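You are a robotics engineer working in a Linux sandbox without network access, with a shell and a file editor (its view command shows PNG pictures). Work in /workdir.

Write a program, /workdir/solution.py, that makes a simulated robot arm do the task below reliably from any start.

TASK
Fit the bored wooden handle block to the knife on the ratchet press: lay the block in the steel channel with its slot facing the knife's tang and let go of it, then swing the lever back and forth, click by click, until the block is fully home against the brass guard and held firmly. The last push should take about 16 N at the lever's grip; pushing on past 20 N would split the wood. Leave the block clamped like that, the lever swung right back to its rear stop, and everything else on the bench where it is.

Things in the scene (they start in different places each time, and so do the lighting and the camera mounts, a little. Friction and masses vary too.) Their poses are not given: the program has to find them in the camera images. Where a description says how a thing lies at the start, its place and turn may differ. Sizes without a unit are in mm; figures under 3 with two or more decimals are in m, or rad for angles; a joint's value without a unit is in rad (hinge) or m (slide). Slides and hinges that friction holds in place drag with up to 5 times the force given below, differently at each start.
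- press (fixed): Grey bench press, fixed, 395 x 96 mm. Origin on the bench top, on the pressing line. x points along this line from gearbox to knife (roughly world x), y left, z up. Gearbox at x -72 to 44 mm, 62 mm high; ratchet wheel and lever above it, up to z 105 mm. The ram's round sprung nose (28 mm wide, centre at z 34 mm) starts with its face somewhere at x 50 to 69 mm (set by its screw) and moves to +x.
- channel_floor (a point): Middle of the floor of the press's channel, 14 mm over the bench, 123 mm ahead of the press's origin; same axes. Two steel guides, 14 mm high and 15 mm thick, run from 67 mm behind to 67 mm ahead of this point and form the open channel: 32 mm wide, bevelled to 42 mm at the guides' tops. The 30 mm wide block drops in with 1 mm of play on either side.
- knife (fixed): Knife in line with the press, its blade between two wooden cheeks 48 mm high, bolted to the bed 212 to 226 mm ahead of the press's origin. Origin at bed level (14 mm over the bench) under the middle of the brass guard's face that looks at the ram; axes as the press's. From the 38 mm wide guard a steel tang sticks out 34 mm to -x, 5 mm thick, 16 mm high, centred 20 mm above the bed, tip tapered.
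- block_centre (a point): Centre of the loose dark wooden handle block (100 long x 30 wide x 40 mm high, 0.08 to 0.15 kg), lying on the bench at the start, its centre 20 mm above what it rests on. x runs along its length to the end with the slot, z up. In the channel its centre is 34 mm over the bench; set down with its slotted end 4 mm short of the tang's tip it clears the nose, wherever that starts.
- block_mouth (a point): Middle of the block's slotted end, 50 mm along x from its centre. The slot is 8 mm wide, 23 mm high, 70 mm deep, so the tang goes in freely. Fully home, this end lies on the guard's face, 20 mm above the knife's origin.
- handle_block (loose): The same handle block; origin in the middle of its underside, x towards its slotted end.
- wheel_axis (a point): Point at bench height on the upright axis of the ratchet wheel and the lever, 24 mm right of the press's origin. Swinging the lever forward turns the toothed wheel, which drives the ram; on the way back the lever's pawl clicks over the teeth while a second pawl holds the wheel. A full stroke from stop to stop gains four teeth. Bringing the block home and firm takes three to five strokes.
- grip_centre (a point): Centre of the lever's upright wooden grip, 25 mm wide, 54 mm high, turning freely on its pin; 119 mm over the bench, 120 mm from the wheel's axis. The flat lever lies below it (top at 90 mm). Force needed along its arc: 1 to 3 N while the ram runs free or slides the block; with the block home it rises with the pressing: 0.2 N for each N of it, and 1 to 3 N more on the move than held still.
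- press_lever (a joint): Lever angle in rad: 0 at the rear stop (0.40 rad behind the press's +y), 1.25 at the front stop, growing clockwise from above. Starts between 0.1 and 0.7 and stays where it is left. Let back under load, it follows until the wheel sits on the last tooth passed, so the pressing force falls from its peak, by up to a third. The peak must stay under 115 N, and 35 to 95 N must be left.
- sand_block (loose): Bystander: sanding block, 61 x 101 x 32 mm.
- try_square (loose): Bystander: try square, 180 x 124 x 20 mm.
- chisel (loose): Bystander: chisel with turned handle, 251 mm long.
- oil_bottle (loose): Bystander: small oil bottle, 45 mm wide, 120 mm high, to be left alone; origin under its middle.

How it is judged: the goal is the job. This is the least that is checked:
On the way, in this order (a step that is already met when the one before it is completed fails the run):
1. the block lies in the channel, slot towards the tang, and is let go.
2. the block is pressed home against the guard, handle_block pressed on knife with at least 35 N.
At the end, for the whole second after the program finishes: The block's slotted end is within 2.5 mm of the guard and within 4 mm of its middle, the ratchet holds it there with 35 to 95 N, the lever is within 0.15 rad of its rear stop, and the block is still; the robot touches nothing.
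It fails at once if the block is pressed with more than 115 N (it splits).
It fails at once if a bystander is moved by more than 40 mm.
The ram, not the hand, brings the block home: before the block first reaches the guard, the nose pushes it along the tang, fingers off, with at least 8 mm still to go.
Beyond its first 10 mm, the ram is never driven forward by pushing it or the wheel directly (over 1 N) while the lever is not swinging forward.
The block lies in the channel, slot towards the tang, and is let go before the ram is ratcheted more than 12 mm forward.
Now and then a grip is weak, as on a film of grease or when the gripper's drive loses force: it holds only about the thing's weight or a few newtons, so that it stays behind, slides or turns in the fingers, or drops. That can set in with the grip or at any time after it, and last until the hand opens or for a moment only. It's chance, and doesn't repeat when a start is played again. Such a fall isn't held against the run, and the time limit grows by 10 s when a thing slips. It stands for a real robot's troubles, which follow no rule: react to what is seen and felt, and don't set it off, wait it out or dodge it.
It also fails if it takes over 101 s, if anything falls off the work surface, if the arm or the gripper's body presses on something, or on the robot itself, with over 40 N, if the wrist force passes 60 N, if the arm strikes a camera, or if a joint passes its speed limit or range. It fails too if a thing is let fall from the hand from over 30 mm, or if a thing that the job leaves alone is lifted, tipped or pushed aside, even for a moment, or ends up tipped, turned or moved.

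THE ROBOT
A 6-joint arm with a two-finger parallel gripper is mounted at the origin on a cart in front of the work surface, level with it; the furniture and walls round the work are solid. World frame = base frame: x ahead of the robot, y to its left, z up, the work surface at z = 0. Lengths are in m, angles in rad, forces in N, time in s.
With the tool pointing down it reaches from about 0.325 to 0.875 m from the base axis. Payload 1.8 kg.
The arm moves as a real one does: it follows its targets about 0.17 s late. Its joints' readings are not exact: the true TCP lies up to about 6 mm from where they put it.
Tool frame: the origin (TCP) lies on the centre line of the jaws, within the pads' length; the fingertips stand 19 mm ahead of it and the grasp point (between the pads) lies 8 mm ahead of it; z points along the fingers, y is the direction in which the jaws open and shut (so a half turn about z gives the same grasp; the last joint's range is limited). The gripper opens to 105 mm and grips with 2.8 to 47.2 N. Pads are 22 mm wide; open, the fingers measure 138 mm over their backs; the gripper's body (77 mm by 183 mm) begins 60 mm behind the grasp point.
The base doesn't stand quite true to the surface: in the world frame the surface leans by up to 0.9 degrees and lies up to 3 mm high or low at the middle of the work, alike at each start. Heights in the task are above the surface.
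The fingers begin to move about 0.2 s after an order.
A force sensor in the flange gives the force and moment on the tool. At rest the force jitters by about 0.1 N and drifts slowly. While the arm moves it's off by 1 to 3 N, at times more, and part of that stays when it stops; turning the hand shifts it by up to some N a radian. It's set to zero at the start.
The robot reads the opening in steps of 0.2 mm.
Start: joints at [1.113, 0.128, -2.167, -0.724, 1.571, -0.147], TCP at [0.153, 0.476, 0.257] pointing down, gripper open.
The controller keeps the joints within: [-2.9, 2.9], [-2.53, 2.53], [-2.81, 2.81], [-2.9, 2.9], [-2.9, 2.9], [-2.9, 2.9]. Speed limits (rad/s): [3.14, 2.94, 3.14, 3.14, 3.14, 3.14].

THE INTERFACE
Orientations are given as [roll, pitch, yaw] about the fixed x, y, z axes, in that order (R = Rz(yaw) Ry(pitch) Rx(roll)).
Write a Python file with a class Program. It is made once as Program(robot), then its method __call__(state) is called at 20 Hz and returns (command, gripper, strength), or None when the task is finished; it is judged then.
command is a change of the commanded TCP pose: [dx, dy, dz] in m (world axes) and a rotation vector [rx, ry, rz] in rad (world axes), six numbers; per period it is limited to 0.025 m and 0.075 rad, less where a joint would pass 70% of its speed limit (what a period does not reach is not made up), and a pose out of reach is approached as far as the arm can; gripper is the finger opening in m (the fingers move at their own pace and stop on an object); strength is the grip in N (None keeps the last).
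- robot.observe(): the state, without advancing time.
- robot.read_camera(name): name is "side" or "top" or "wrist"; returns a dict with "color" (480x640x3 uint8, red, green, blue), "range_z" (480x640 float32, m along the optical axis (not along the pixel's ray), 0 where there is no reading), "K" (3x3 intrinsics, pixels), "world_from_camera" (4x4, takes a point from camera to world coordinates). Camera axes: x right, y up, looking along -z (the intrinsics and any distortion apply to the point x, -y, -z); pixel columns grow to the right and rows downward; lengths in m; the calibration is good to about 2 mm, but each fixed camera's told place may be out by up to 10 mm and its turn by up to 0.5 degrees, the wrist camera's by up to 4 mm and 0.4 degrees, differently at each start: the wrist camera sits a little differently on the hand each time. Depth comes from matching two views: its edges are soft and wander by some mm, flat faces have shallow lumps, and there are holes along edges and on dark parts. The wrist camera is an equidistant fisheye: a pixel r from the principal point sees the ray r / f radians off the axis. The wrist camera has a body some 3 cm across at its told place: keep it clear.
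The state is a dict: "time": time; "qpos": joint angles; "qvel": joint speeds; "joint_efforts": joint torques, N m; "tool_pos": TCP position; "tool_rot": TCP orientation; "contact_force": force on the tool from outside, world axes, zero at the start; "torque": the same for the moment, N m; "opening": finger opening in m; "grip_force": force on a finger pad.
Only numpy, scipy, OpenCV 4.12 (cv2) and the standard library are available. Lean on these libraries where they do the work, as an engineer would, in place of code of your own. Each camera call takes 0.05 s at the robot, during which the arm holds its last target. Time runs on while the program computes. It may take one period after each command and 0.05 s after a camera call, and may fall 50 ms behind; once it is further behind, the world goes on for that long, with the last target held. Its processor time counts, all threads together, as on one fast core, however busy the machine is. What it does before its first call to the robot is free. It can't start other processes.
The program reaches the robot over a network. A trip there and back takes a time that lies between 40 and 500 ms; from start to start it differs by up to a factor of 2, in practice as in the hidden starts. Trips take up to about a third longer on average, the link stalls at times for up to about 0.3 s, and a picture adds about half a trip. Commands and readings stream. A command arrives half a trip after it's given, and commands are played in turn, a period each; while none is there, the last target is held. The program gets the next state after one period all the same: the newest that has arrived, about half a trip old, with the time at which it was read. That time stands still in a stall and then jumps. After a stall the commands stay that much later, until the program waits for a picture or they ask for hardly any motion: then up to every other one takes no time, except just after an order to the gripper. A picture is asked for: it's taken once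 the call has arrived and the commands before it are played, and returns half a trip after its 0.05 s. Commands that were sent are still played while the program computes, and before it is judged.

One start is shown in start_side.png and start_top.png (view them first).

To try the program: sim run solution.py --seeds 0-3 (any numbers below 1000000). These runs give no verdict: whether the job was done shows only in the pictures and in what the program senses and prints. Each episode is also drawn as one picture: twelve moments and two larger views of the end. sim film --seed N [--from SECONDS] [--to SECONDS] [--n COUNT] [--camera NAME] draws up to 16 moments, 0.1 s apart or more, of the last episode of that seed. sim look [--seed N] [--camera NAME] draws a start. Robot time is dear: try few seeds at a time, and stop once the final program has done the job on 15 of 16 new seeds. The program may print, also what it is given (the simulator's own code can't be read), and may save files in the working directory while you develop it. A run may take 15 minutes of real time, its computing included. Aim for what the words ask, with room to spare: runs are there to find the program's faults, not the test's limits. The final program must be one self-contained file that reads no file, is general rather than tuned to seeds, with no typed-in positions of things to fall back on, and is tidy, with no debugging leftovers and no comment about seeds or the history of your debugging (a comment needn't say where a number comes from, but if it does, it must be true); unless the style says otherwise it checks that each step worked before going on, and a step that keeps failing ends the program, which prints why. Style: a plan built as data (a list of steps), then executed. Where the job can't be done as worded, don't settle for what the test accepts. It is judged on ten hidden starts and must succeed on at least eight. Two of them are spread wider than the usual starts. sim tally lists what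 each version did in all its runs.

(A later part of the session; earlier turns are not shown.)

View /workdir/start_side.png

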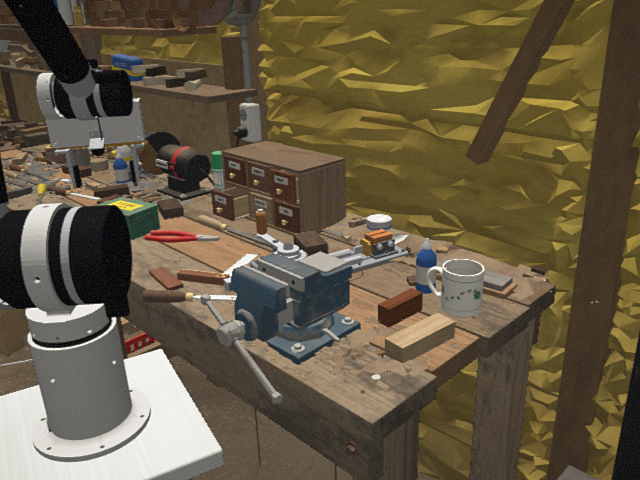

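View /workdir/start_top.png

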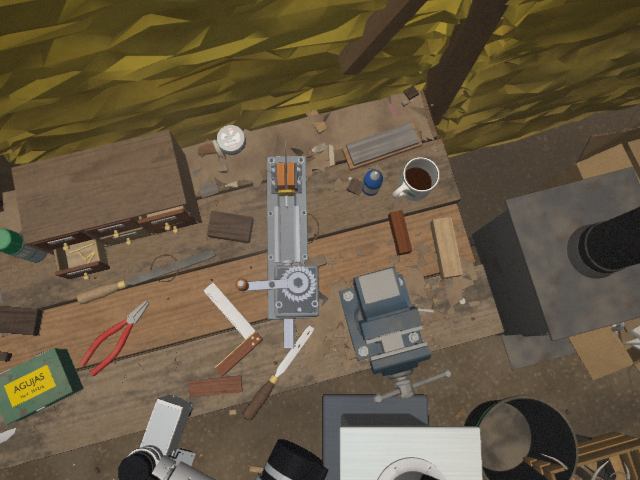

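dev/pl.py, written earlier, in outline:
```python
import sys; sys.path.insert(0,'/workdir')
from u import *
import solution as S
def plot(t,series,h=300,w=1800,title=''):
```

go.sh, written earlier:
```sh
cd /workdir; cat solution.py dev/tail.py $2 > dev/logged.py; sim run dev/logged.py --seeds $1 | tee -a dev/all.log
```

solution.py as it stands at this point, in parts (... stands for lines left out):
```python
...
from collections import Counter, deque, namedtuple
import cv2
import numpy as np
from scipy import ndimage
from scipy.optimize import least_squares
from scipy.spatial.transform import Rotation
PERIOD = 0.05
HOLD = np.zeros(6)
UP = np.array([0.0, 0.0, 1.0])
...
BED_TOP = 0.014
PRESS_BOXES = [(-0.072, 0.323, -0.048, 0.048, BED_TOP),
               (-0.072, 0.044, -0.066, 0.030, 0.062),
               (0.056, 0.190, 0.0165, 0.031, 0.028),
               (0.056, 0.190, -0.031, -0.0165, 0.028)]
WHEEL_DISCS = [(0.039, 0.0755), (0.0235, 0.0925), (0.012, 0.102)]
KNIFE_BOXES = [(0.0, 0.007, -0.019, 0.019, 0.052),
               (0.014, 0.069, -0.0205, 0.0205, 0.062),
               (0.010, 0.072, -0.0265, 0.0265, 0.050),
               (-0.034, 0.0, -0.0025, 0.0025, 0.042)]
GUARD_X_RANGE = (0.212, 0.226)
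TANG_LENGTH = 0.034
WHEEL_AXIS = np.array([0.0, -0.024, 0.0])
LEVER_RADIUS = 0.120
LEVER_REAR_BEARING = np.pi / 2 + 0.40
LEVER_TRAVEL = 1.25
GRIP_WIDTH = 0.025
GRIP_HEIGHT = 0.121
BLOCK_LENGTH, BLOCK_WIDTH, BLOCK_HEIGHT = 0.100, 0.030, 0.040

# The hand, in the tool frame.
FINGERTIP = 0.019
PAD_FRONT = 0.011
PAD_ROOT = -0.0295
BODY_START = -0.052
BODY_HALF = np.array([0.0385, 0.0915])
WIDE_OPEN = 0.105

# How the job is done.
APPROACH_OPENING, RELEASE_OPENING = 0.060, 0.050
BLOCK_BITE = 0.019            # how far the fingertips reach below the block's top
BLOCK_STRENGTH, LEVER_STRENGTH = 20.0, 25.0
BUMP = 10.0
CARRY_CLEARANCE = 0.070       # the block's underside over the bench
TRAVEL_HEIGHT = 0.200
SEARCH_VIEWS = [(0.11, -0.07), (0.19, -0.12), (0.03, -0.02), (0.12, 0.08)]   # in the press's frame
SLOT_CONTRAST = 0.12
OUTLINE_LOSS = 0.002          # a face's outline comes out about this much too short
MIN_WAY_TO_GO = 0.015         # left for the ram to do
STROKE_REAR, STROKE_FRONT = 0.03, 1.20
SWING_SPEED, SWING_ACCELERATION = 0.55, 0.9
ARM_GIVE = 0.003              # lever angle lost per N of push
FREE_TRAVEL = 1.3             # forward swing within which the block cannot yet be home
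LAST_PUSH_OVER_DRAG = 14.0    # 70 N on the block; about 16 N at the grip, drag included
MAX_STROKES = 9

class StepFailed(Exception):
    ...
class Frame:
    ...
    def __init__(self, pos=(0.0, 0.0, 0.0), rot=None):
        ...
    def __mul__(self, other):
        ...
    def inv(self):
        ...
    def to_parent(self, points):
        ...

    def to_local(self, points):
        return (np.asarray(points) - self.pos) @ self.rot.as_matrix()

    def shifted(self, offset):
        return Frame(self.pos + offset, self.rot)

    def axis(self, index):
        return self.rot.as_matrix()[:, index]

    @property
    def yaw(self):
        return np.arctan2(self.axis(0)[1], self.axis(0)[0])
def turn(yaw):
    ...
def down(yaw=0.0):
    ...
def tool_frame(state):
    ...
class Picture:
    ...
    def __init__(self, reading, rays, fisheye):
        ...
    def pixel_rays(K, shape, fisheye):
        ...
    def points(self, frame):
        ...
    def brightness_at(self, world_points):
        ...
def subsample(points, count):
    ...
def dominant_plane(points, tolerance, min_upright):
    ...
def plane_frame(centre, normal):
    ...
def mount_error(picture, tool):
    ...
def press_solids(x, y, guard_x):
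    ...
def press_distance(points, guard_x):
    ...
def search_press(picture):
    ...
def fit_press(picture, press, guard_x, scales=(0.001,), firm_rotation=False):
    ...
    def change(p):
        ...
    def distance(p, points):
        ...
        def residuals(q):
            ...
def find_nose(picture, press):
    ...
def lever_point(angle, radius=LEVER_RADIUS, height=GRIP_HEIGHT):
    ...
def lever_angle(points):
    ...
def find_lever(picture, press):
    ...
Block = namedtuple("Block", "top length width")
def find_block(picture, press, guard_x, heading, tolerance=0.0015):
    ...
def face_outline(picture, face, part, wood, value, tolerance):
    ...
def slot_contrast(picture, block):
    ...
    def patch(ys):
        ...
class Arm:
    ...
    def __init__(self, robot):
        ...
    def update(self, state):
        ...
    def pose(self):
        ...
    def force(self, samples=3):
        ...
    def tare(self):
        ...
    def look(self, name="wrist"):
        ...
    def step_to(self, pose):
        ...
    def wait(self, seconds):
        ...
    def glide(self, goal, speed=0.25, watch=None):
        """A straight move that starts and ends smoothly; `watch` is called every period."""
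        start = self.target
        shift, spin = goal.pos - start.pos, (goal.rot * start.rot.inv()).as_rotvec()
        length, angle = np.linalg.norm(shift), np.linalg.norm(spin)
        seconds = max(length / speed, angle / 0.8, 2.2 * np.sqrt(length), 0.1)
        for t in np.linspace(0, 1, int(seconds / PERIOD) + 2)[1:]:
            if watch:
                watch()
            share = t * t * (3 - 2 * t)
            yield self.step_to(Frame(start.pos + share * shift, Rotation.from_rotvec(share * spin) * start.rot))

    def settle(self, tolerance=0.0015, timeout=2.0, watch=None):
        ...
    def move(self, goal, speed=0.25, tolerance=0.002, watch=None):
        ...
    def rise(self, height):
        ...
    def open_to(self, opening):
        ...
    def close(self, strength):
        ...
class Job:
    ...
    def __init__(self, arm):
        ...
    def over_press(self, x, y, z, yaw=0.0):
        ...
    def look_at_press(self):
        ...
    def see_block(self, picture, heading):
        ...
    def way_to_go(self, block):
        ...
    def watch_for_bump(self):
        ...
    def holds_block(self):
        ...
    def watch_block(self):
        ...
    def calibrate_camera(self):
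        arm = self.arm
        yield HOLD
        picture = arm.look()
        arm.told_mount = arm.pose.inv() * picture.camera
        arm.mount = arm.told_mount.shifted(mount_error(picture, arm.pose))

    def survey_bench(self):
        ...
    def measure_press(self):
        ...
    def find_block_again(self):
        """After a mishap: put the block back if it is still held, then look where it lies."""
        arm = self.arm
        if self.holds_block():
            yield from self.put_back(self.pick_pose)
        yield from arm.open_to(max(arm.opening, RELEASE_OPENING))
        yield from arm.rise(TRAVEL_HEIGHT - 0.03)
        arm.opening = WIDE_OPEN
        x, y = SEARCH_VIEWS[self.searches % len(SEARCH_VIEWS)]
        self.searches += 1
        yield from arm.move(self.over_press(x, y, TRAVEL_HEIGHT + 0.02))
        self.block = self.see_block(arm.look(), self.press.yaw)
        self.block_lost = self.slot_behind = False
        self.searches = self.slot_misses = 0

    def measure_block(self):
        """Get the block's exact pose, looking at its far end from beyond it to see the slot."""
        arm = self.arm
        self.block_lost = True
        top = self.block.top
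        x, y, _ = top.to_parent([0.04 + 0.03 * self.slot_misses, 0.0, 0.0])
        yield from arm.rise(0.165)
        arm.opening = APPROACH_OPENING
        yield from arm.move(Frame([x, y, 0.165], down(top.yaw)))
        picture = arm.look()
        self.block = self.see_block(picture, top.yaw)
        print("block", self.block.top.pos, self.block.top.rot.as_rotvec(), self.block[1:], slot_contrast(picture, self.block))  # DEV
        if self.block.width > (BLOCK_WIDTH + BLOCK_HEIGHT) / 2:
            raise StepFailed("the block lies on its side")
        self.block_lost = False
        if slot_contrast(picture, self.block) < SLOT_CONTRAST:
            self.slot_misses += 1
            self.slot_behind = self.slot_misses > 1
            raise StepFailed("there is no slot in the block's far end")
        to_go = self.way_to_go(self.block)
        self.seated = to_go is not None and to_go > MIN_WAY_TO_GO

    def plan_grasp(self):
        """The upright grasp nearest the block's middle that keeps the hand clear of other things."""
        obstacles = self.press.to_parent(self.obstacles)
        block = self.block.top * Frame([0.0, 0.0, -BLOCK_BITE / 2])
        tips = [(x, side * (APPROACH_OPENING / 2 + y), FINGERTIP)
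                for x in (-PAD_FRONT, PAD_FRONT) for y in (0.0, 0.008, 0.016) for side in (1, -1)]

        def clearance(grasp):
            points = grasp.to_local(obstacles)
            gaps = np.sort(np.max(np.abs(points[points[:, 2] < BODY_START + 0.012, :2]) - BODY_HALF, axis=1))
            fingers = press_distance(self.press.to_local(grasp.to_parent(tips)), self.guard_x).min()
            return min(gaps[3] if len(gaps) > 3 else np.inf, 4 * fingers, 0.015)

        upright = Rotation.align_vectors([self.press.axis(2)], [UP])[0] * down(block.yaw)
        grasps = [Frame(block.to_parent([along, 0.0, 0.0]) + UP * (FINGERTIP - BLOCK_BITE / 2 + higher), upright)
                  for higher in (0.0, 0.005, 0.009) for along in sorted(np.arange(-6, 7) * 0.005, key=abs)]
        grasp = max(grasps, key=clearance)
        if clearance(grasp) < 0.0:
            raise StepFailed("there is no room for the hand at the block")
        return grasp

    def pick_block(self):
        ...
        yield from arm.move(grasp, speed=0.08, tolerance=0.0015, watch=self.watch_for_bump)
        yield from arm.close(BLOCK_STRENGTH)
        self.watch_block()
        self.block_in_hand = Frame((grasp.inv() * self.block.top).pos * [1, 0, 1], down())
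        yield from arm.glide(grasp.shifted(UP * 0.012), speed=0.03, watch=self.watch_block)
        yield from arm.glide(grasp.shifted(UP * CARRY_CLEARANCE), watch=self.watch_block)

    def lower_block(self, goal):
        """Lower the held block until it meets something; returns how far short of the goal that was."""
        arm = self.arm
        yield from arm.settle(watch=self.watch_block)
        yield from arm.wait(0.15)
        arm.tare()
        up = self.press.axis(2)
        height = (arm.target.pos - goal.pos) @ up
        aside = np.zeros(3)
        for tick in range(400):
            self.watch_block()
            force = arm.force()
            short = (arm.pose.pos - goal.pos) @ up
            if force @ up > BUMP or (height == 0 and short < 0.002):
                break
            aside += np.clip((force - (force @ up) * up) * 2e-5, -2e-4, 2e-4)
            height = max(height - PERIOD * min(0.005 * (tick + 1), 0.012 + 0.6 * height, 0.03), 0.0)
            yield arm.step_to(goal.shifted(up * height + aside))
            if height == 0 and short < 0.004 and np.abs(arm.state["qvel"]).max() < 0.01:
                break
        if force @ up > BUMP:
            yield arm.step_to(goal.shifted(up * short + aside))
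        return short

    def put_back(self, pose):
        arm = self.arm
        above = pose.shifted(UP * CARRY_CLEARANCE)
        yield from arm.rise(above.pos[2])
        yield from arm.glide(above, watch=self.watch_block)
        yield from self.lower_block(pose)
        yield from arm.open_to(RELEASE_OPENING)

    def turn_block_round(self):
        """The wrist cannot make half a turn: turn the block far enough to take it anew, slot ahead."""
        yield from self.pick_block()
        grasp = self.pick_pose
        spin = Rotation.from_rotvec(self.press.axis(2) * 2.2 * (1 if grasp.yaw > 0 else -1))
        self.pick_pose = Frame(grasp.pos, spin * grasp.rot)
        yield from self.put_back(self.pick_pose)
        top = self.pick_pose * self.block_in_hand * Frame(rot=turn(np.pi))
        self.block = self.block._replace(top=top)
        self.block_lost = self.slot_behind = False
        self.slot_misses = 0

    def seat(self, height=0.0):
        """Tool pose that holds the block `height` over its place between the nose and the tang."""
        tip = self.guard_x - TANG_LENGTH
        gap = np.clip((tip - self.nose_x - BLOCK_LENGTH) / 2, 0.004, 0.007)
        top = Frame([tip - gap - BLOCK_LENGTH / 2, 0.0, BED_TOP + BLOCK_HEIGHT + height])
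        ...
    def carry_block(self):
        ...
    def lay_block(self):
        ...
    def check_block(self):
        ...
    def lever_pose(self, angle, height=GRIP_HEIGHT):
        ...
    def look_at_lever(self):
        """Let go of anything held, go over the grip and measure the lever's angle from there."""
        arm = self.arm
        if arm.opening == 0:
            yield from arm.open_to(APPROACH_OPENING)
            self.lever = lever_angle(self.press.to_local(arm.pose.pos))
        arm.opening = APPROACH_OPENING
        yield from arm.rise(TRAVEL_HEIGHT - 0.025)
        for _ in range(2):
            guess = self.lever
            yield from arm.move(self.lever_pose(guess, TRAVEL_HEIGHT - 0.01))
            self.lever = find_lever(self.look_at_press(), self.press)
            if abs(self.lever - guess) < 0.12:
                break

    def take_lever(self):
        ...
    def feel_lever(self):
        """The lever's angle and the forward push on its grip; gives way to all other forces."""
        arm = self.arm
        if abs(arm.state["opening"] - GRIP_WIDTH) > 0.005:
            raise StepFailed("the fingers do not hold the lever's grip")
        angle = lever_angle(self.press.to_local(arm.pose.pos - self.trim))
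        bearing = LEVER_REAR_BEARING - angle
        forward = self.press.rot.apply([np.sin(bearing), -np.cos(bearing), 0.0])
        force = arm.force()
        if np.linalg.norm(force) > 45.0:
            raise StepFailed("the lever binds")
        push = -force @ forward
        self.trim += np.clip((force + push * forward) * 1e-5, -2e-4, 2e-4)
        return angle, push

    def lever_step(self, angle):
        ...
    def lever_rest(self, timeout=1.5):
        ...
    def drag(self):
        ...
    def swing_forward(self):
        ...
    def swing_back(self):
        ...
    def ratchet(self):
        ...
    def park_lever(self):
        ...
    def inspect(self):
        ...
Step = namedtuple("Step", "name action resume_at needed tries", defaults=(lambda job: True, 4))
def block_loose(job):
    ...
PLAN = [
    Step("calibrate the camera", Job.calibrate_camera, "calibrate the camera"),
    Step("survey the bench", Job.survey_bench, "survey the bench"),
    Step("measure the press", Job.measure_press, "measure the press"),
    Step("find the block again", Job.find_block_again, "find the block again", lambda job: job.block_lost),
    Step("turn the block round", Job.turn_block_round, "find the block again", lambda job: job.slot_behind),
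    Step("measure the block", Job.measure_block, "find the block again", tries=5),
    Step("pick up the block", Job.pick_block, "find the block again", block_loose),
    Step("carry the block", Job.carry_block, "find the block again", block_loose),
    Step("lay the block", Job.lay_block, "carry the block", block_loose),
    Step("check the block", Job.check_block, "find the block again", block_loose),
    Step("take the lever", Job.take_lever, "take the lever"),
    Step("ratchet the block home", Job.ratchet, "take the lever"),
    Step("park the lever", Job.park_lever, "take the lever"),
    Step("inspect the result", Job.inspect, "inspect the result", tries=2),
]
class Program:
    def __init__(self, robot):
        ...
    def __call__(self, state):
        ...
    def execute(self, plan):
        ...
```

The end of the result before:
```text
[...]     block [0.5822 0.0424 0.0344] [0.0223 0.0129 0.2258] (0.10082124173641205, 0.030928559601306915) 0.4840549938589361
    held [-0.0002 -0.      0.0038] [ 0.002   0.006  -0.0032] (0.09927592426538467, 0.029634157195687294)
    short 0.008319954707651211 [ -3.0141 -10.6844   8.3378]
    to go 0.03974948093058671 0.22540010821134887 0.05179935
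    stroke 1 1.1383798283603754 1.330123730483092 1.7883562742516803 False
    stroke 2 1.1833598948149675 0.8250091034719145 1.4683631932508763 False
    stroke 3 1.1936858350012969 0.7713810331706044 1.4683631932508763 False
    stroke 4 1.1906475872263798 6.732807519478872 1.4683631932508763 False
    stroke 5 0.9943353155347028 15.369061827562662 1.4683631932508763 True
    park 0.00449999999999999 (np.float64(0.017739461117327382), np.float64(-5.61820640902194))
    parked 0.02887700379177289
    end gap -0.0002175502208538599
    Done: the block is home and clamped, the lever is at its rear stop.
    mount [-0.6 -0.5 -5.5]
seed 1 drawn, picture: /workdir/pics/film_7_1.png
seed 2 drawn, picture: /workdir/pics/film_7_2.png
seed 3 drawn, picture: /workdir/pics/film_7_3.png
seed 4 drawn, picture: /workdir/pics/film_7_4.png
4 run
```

```bash
cd /workdir/dev; python3 pl.py 75682442 17 56; cat > a.py <<'E'
from pl import *
for id,t0,t1 in (('75682442',9.5,15),):
    d=load(id,t0,t1)
    log,pics=pickle.load(open(f'/workdir/data/r{id}.pkl','rb'));log=[l for l in log if t0<=l['st']['time']<=t1]
    for l in log[::2]:
        P=S.Frame(l['press'][0],R.from_rotvec(l['press'][1]));s=l['st']
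        print(round(s['time'],2),P.to_local(s['tool_pos'])*1000,P.to_local(l['target'])*1000,np.round(s['contact_force']-l['zero'],1),round(s['tool_rot'][2]-P.yaw,4))
E
python3 a.py
```

View /workdir/dev/m.png

```text
9.52 [ 157.0432 -224.6889  111.197 ] [ 149.755  -158.6554  109.8212] [-0.1 -1.8 -2.3] 0.3068
9.6 [ 154.6605 -216.0467  110.3034] [ 146.934  -128.833   109.8545] [-0.4 -0.9 -1.8] 0.2886
9.72 [ 151.1161 -194.2063  110.3749] [144.0164 -97.9881 109.889 ] [-0.7 -0.3 -1.6] 0.2557
9.81 [ 150.1413 -171.3605  112.5986] [141.1954 -68.1656 109.9223] [ 0.2 -1.1 -1.7] 0.2232
9.92 [ 147.9275 -140.615   113.2874] [138.6646 -41.4106 109.9522] [-0.6 -1.  -1.6] 0.1798
10.02 [ 145.3674 -110.6642  113.1011] [136.6174 -19.768  109.9763] [-0.5 -0.5 -2.2] 0.1379
10.12 [142.8529 -81.3058 112.9885] [135.2472  -5.2828 109.9925] [-0.6  0.8 -2.6] 0.0971
10.2 [140.8533 -58.7085 112.9286] [134.7475  -0.     109.9984] [ 0.3  2.2 -1.5] 0.066
10.3 [138.6522 -35.6357 112.7596] [134.7475  -0.     109.9984] [-0.1  1.5 -2.6] 0.0347
10.42 [136.7096 -16.8536 112.5264] [134.7475  -0.     109.9984] [-0.5  2.2 -2.5] 0.0102
10.51 [135.9272  -8.9186 112.4106] [134.7475  -0.     109.9984] [-0.5  1.2 -2.7] 0.0008
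10.6 [135.7961  -4.8935 112.2637] [134.7475  -0.     109.9984] [ 0.2  0.8 -2.4] -0.0023
10.72 [135.4866  -2.421  111.6405] [134.7475  -0.     109.9984] [-0.1  0.4 -2.3] -0.0025
10.81 [134.8435  -0.8559 111.1806] [134.3745   0.4258 108.8693] [-0.1  0.4 -2.4] -0.0019
11.12 [134.5039   0.708  110.8537] [134.6297   0.2299 102.8611] [-0.1  0.9 -1.7] -0.0003
11.22 [134.4715   0.8422 110.7096] [134.8849   0.0341  96.8528] [ 0.   0.7 -1.5] -0.0001
11.32 [134.0383   0.7132 108.3423] [134.9293   0.      95.8079] [-0.1  1.  -1.8] -0.0002
11.42 [133.3923   0.5413 102.4046] [134.9293   0.      95.8079] [-0.4  1.1 -2. ] -0.0002
11.52 [133.3375   0.598   96.87  ] [134.9293   0.      95.8079] [ 0.2  1.2 -2.8] -0.0002
11.6 [133.3898   0.6379  94.9225] [134.9293   0.      95.8079] [-0.   0.8 -2.5] -0.0002
11.71 [133.8903   0.9014  95.3236] [134.9293   0.      95.8079] [ 0.6  0.9 -2.2] -0.0002
11.82 [134.0719   0.9987  95.526 ] [134.9293   0.      95.8079] [ 0.3  0.7 -2.1] -0.0002
11.91 [134.1465   1.0425  95.6085] [134.926   -0.0002  95.0579] [-0.3  0.2  0.1] -0.0001
12.02 [134.2165   1.0622  95.6842] [134.9175   0.0003  93.3079] [-0.   0.2  0.4] 0.0007
12.12 [134.307    1.1089  95.7815] [134.9128   0.0079  90.5579] [-0.1  0.2  0.2] 0.001
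12.22 [134.657    1.2799  96.1965] [134.9096   0.0169  87.5579] [-0.2  0.5  0. ] 0.0011
12.3 [135.1665   1.5115  96.4385] [134.9009   0.0333  84.6176] [-0.4 -0.1  0.3] 0.0012
12.42 [135.3134   1.5268  93.6052] [134.8842   0.0341  81.8512] [-0.7  0.   0.2] 0.0012
12.52 [135.0173   1.3285  89.994 ] [134.8641   0.0329  79.2482] [-0.3  0.  -0.1] 0.0012
12.62 [135.1118   1.3204  87.7489] [134.8479   0.0353  76.7991] [-0.3  0.4  0.6] 0.0012
12.72 [135.325    1.3819  85.5777] [134.8355   0.0476  74.4947] [-0.8  0.2  0.5] 0.0012
12.82 [135.4028   1.3679  82.9043] [134.8212   0.0561  72.3265] [0.  0.3 0.4] 0.0012
12.92 [135.4487   1.3483  80.2737] [134.8076   0.0629  70.2865] [-0.8 -0.1  0.5] 0.0012
13.0 [135.4959   1.3257  78.246 ] [134.7868   0.0647  68.367 ] [-0.2  0.2  0.7] 0.0012
13.11 [135.5561   1.3024  75.8176] [134.7666   0.0669  66.5609] [-0.3  0.1  0. ] 0.0011
13.22 [135.605    1.28    73.5534] [134.7535   0.072   64.8616] [-0.3  0.4  0.2] 0.0012
13.3 [135.6072   1.2546  71.8567] [134.738    0.0838  63.2627] [-0.3  0.4  0.8] 0.0012
13.39 [135.6047   1.2248  70.096 ] [134.717    0.0965  61.7584] [-0.4  0.6  0.3] 0.0012
13.51 [135.6064   1.1862  67.9886] [134.7041   0.1064  60.3429] [-0.2  0.   0.2] 0.0011
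13.61 [135.9339   1.0266  66.7021] [134.6718   0.0282  59.0111] [-3.3 -8.1  9.6] 0.0007
13.71 [136.5276   0.8292  66.1278] [134.6223  -0.1208  66.1278] [ -2.1 -11.8  10.1] 0.0006
13.82 [135.5092   0.5532  63.0936] [134.6223  -0.1208  66.1278] [-0.7 -5.2 -0.1] 0.0006
13.92 [135.4472   0.5064  61.2698] [134.6223  -0.1208  66.1278] [-0.9 -4.4  1. ] 0.0006
14.02 [135.3792   0.4676  60.6782] [134.6223  -0.1208  66.1278] [-0.7 -4.   0.6] 0.0006
14.12 [135.499    0.5448  61.6638] [134.6223  -0.1208  66.1278] [-0.5 -5.6 -0.8] 0.0006
14.21 [135.6519   1.6372  64.03  ] [134.6223  -0.1208  66.1278] [-0.2 -0.6  1.5] 0.0009
14.32 [135.7542   1.7228  66.0824] [134.534  -0.074  70.987] [-0.3  0.5  1. ] 0.0009
14.42 [135.543    1.6378  66.9813] [134.3234   0.0375  82.5742] [-0.   0.4  1.5] 0.0009
14.51 [134.813    1.3231  66.8314] [134.072    0.1706  96.4041] [-0.1 -0.2  1.7] 0.0009
14.6 [134.2691   1.0948  67.3102] [133.8614   0.2822 107.9914] [-0.3 -0.1  1.2] 0.0008
14.71 [133.6055   0.6767  72.5521] [133.773    0.3289 112.8505] [-0.8  0.3  0.3] 0.0008
14.82 [133.654    0.8375  85.4738] [132.7528   1.7861 117.8246] [-0.4 -0.4  0.7] 0.0008
14.91 [133.6429   1.0131  98.6146] [130.2023   5.4288 130.2597] [ 0.1 -0.3  0.5] 0.0009
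```

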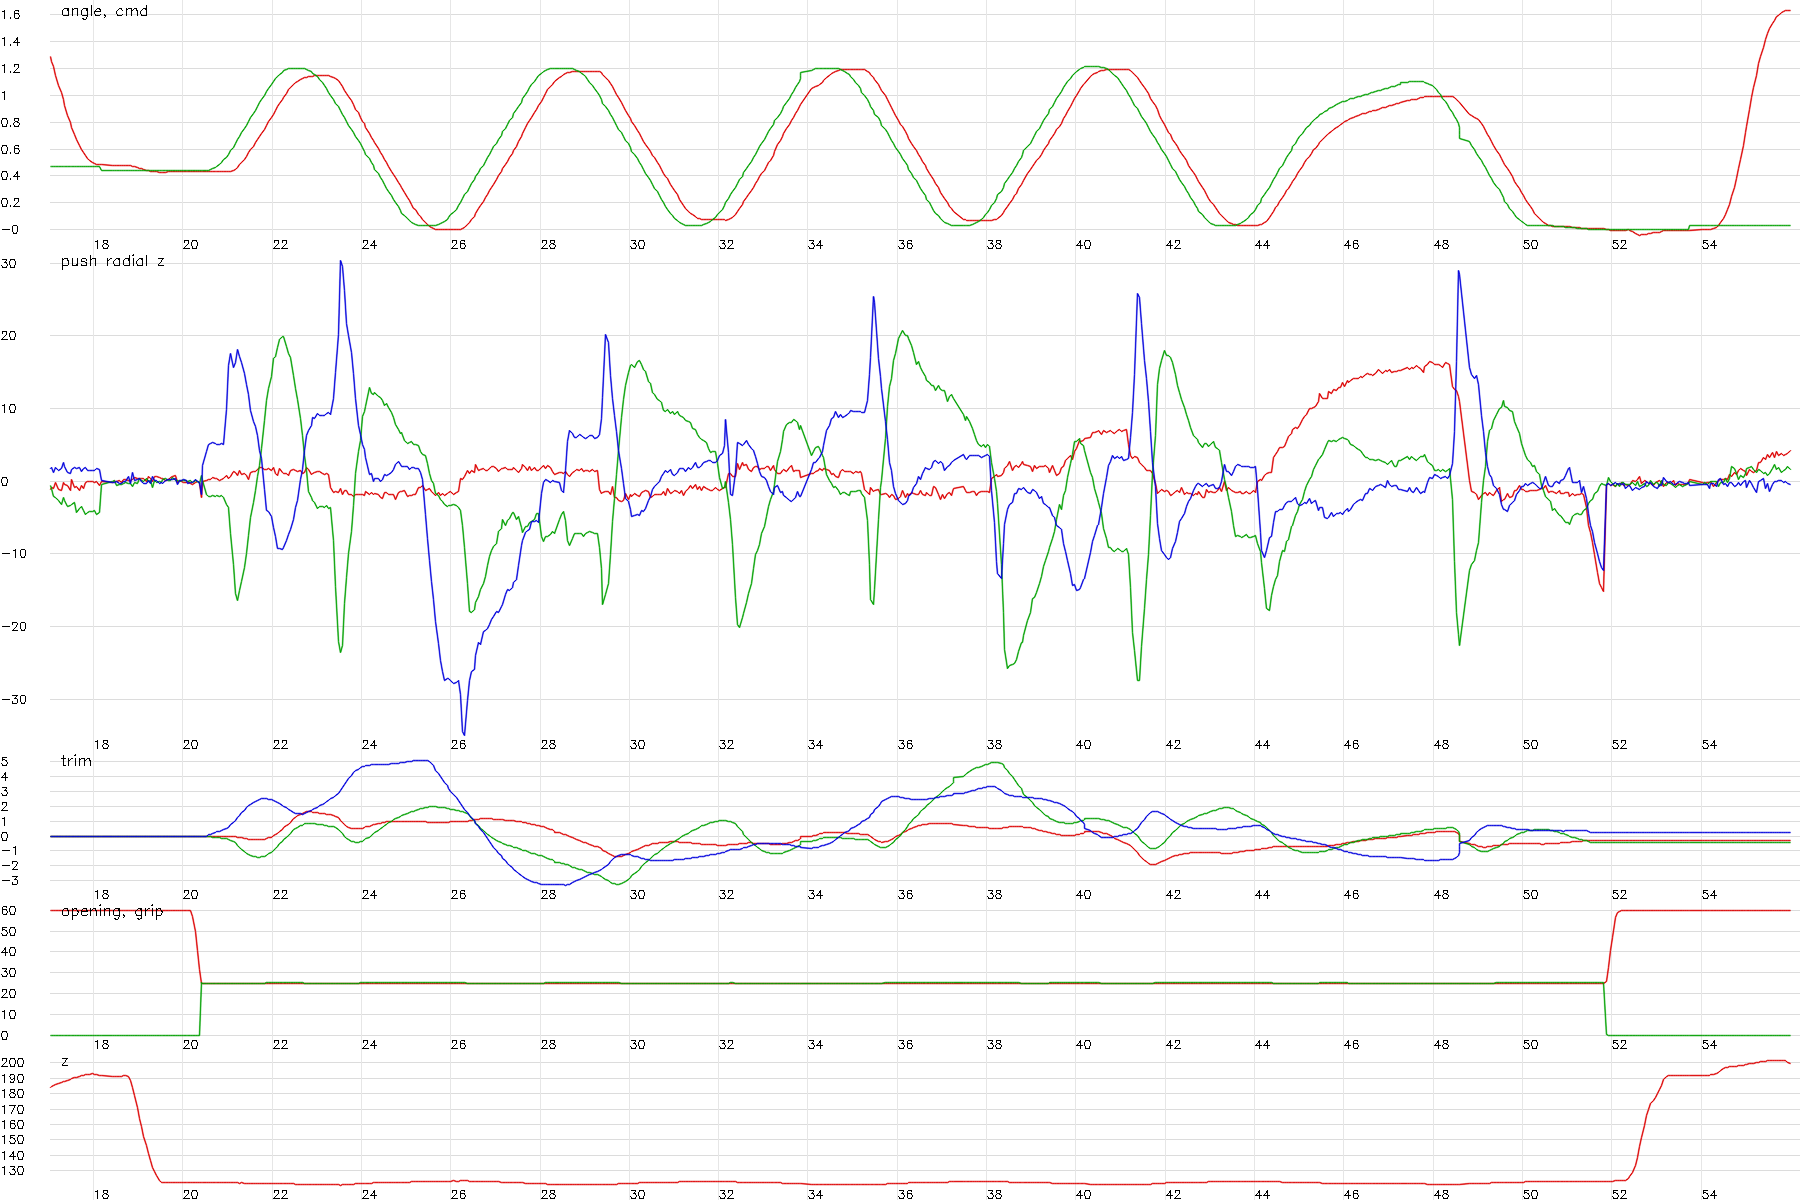

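```bash
cd /workdir/dev; cat > fa.py <<'E'
from pl import *
ims=[]
for id in sys.argv[1:]:
    d=load(id);k=(d['op']<.029)&(d['gf']>1)&(d['pos'][:,2]>.115)&(d['ang']<1.3)
    im=np.full((400,600,3),255,'u1')
    X=lambda a:(30+a*440);Y=lambda f:(300-f*14)
    for f in range(-5,21,5): cv2.line(im,(0,Y(f)),(600,Y(f)),(210,)*3);cv2.putText(im,str(f),(0,Y(f)),0,.4,(0,0,0))
    for a in np.arange(0,1.3,.25): cv2.line(im,(int(X(a)),0),(int(X(a)),400),(210,)*3)
    p=np.c_[X(d['ang'][k]),Y(d['push'][k])].astype(int)
    for a,b in zip(p[:-1],p[1:]): cv2.line(im,tuple(a),tuple(b),(0,0,220) if b[0]>=a[0] else (220,0,0),1,cv2.LINE_AA)
    cv2.putText(im,id,(200,15),0,.5,(0,0,0));ims.append(im)
while len(ims)%3: ims.append(ims[0]*0)
cv2.imwrite('m.png',np.vstack([np.hstack(ims[i:i+3]) for i in range(0,len(ims),3)]))
E
python3 fa.py 871664069 75429456 75447996 75429477 75682442
```

View /workdir/dev/m.png

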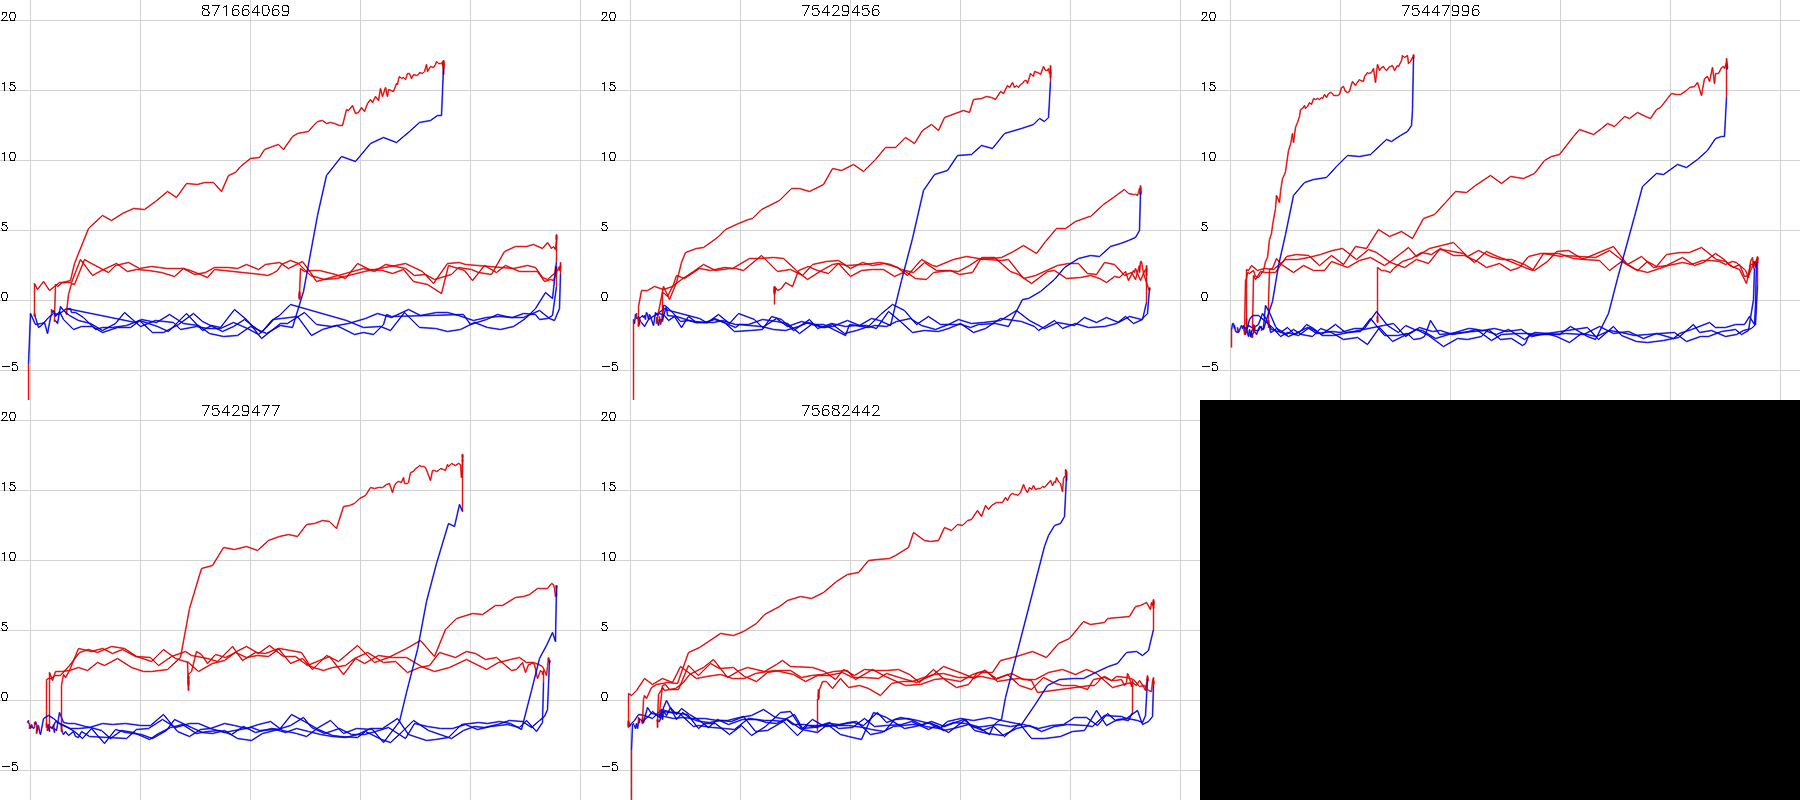

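```bash
cd /workdir; cat > dev/edit2.py <<'E'
s=open('/workdir/solution.py').read()
def rep(a,b):
    global s
    assert s.count(a)==1,(s.count(a),a)
    s=s.replace(a,b)
a=s.index('    def lower_block');b=s.index('    def put_back')
s=s[:a]+'''    def lower_block(self, goal):
        """Lower the held block until it rests on something; returns how far above the goal that is."""
        arm = self.arm
        yield from arm.settle(watch=self.watch_block)
        yield from arm.wait(0.15)
        arm.tare()
        up = self.press.axis(2)
        height = (arm.target.pos - goal.pos) @ up
        aside = np.zeros(3)
        for tick in range(160):
            self.watch_block()
            force, error = arm.force(), arm.pose.pos - goal.pos
            support, short = force @ up, error @ up
            side_force = force - support * up
            # A bevel pushes sideways about as much as upward; the floor does not.
            if support > min(BUMP + np.linalg.norm(side_force), 2 * BUMP):
                yield arm.step_to(goal.shifted(up * short + aside))
                break
            if height == 0 and short < 0.003:
                break
            aside = np.clip(aside + 2e-5 * side_force - 0.03 * (error - short * up), -0.004, 0.004)
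            speed = min(0.005 * (tick + 1), 0.012 + 0.6 * height, 0.03) if support < BUMP / 2 else 0.004
            height = max(height - speed * PERIOD, 0.0)
            yield arm.step_to(goal.shifted(up * height + aside))
        return short

    def carry_to(self, goal):
        """Take the held block to the goal, rising first if something tall stands near its way."""
        arm = self.arm
        obstacles = self.press.to_parent(self.obstacles)
        start = arm.target
        lift = 0.0
        for share in np.linspace(0, 1, 12):
            x, y, z = (start.towards(goal, share) * self.block_in_hand).to_local(obstacles).T
            heights = np.sort(z[(np.abs(x) < BLOCK_LENGTH / 2 + 0.018) & (np.abs(y) < BLOCK_WIDTH / 2 + 0.03)])
            if len(heights) > 3:
                lift = max(lift, heights[-4] + BLOCK_HEIGHT + 0.02)
        print("lift", lift)  # DEV
        if lift > 0:
            yield from arm.glide(start.shifted(UP * lift), watch=self.watch_block)
            yield from arm.move(goal.shifted(UP * lift), watch=self.watch_block)
        yield from arm.move(goal, watch=self.watch_block)

'''+s[b:]
rep('''        yield from arm.glide(above, watch=self.watch_block)
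''','''        yield from self.carry_to(above)
''')
rep('''        arm = self.arm
        yield from arm.move(self.seat(CARRY_CLEARANCE - BED_TOP), watch=self.watch_block)
''','''        yield from self.carry_to(self.seat(CARRY_CLEARANCE - BED_TOP))
''')
rep('''    def axis(self, index):''','''    def towards(self, other, share):
        spin = (other.rot * self.rot.inv()).as_rotvec()
        return Frame(self.pos + share * (other.pos - self.pos), Rotation.from_rotvec(share * spin) * self.rot)

    def axis(self, index):''')
rep('''        shift, spin = goal.pos - start.pos, (goal.rot * start.rot.inv()).as_rotvec()
        length, angle = np.linalg.norm(shift), np.linalg.norm(spin)
''','''        length, angle = np.linalg.norm(goal.pos - start.pos), (goal.rot * start.rot.inv()).magnitude()
''')
rep('''            share = t * t * (3 - 2 * t)
            yield self.step_to(Frame(start.pos + share * shift, Rotation.from_rotvec(share * spin) * start.rot))
''','''            yield self.step_to(start.towards(goal, t * t * (3 - 2 * t)))
''')
rep("self.trim += np.clip((force + push * forward) * 1e-5, -2e-4, 2e-4)","self.trim = np.clip(0.99 * self.trim + 5e-6 * (force + push * forward), -0.003, 0.003)")
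rep("np.arange(-6, 7)","np.arange(-4, 7)")
rep("        return grasp\n","        print('grasp', self.block.top.to_local(grasp.pos), clearance(grasp), clearance(grasps[0]))  # DEV\n        return grasp\n")
s=s.replace("arm.rise(0.165)","arm.rise(TRAVEL_HEIGHT - 0.025)").replace("[x, y, 0.165]","[x, y, TRAVEL_HEIGHT - 0.025]")
rep("STROKE_REAR, STROKE_FRONT = 0.03, 1.20","STROKE_REAR, STROKE_FRONT = 0.02, 1.20")
rep("PAD_ROOT = -0.0295","PAD_ROOT = -0.028")
open('/workdir/solution.py','w').write(s)
E
python3 dev/edit2.py
cat > dev/fault.py <<'E'

_L=Program
class Program(_L):
    """dev only: emulated drop at press-frame y=DROP_Y; emulated weak drive on the lever"""
    def __call__(s, st):
        out=super().__call__(st)
        if out is None: return None
        j=s.job;c,o,g=out
        if j.press is not None and j.holds_block() and not hasattr(s,'t0'):
            p=j.press.to_local(s.arm.target.pos)
            if p[1]>DROP_Y and p[2]>.09 and p[2]<.118: s.t0=len(s.log); print('DROP',st['time'],p)
        if hasattr(s,'t0') and len(s.log)-s.t0<4: o=0.036
        if j.load>9 and not hasattr(s,'w'): s.w=1; print('WEAK',st['time'])
        if getattr(s,'w',0):
            if o>0: s.w=0
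            else: g=2.8
        return c,o,g
E
for p in "5 -0.05" "6 -0.03" "7 -0.075"; do set -- $p; (cat dev/fault.py; echo "DROP_Y=$2") > dev/f.py; bash dev/go.sh $1 dev/f.py; done
```

```text
seed 5: ran (28.08 s, 0.21 s of it while the program computed)
  peaks (forces smoothed over 0.04 s; joint_speed as a share of its limit): {'wrist_N': 6.36, 'joint_speed': 0.39}
  printed:
    ID 234146306
    block [0.638  0.0724 0.0319] [0.0206 0.008  0.5779] (0.098504438996315, 0.03138009458780289) 0.6153170466014164
    grasp [-0.      0.0002 -0.    ] 0.015 0.015
    lift 0.026850610329099498
    DROP 11.7083 [0.1279 0.     0.1142]
    12.2 s, carry the block: the block is not between the fingers
    block [0.597  0.1662 0.0235] [0.0154 0.0109 0.1456] (0.09963889420032501, 0.041577402502298355) 0.034428239529276095
    15.6 s, measure the block: the block lies on its side
    block [0.5966 0.1663 0.0235] [0.0126 0.0097 0.1552] (0.09997328370809555, 0.04237784072756767) 0.020023285108415344
    18.1 s, measure the block: the block lies on its side
    block [0.5965 0.1661 0.0234] [0.0124 0.0102 0.1495] (0.09917682409286499, 0.04156038165092468) 0.15381297623840473
    20.9 s, measure the block: the block lies on its side
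    block [0.5968 0.1661 0.0234] [0.0113 0.0093 0.1457] (0.09976903349161148, 0.041598036885261536) 0.08364681851642133
    23.7 s, measure the block: the block lies on its side
    block [0.5968 0.1662 0.0235] [0.0164 0.0114 0.1457] (0.09970620274543762, 0.04156947880983353) 0.07562496260237388
    26.6 s, measure the block: the block lies on its side
    Giving up: 'measure the block' failed 5 times.
    mount [-2.5 -1.1 -4. ]
seed 5 drawn, picture: /workdir/pics/film_8_5.png
1 run
seed 6: ran (26.08 s, 0.21 s of it while the program computed)
  peaks (forces smoothed over 0.04 s; joint_speed as a share of its limit): {'wrist_N': 5.94, 'joint_speed': 0.38}
  printed:
    ID 271415521
    block [0.6512 0.0999 0.0318] [0.014  0.0116 0.4311] (0.09943105280399323, 0.03091929480433464) 0.4982944227131978
    grasp [-0.0001  0.0002 -0.    ] 0.015 0.015
    lift 0.0
    DROP 9.6 [ 0.1406 -0.0278  0.1101]
    10.0 s, carry the block: the block is not between the fingers
    block [0.5742 0.287  0.0455] [ 0.5692 -0.0118 -0.1001] (0.09961221367120743, 0.04071073979139328) 0.003477833009275298
    13.7 s, measure the block: the block lies on its side
    block [0.5742 0.2872 0.0457] [ 0.5653 -0.0089 -0.1041] (0.09982412308454514, 0.04029315337538719) 0.029018485080620486
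    16.4 s, measure the block: the block lies on its side
    block [0.5742 0.287  0.0456] [ 0.5723 -0.0116 -0.1013] (0.09961135685443878, 0.04046029970049858) 0.014101890447376196
    19.2 s, measure the block: the block lies on its side
    block [0.5741 0.2871 0.0455] [ 0.5649 -0.0141 -0.103 ] (0.09999721497297287, 0.04035605490207672) 0.015705380183126425
    21.9 s, measure the block: the block lies on its side
    block [0.5741 0.2872 0.0455] [ 0.5666 -0.0118 -0.1036] (0.09979861974716187, 0.04025605693459511) 0.025885724479136524
    24.6 s, measure the block: the block lies on its side
    Giving up: 'measure the block' failed 5 times.
    mount [ 0.3 -1.8  1.6]
seed 6 drawn, picture: /workdir/pics/film_9_6.png
1 run
seed 7: ran (26.74 s, 0.3 s of it while the program computed)
  peaks (forces smoothed over 0.04 s; joint_speed as a share of its limit): {'wrist_N': 6.32, 'joint_speed': 0.43}
  printed:
    ID 311177741
    block [0.6322 0.0634 0.0312] [0.001  0.0062 0.6227] (0.10001147538423538, 0.032395411282777786) 0.568331715259338
    grasp [-0.0001  0.     -0.    ] 0.015 0.015
    lift 0.0
    DROP 9.6833 [ 0.1484 -0.0685  0.1098]
    10.1 s, carry the block: the block is not between the fingers
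    block [0.5848 0.2084 0.0235] [ 0.0076  0.0174 -0.0648] (0.10129807889461517, 0.042416248470544815) 0.03191928828836465
    13.9 s, measure the block: the block lies on its side
    block [0.585  0.2083 0.0235] [ 0.0105  0.017  -0.0654] (0.10025808960199356, 0.0432262122631073) 0.024241943200074157
    16.8 s, measure the block: the block lies on its side
    block [0.5849 0.2079 0.0235] [ 0.01    0.016  -0.0654] (0.10029652714729309, 0.042407210916280746) 0.04709369595121695
    19.8 s, measure the block: the block lies on its side
    block [0.5847 0.2084 0.0234] [ 0.0158  0.0184 -0.0653] (0.10055393725633621, 0.04248639568686485) 0.0526357349659043
    22.5 s, measure the block: the block lies on its side
    block [0.5847 0.2085 0.0235] [ 0.0104  0.0164 -0.079 ] (0.10082973539829254, 0.043114546686410904) 0.07551511528191446
    25.2 s, measure the block: the block lies on its side
    Giving up: 'measure the block' failed 5 times.
    mount [ 0.5  0.9 -0.4]
seed 7 drawn, picture: /workdir/pics/film_10_7.png
1 run
```

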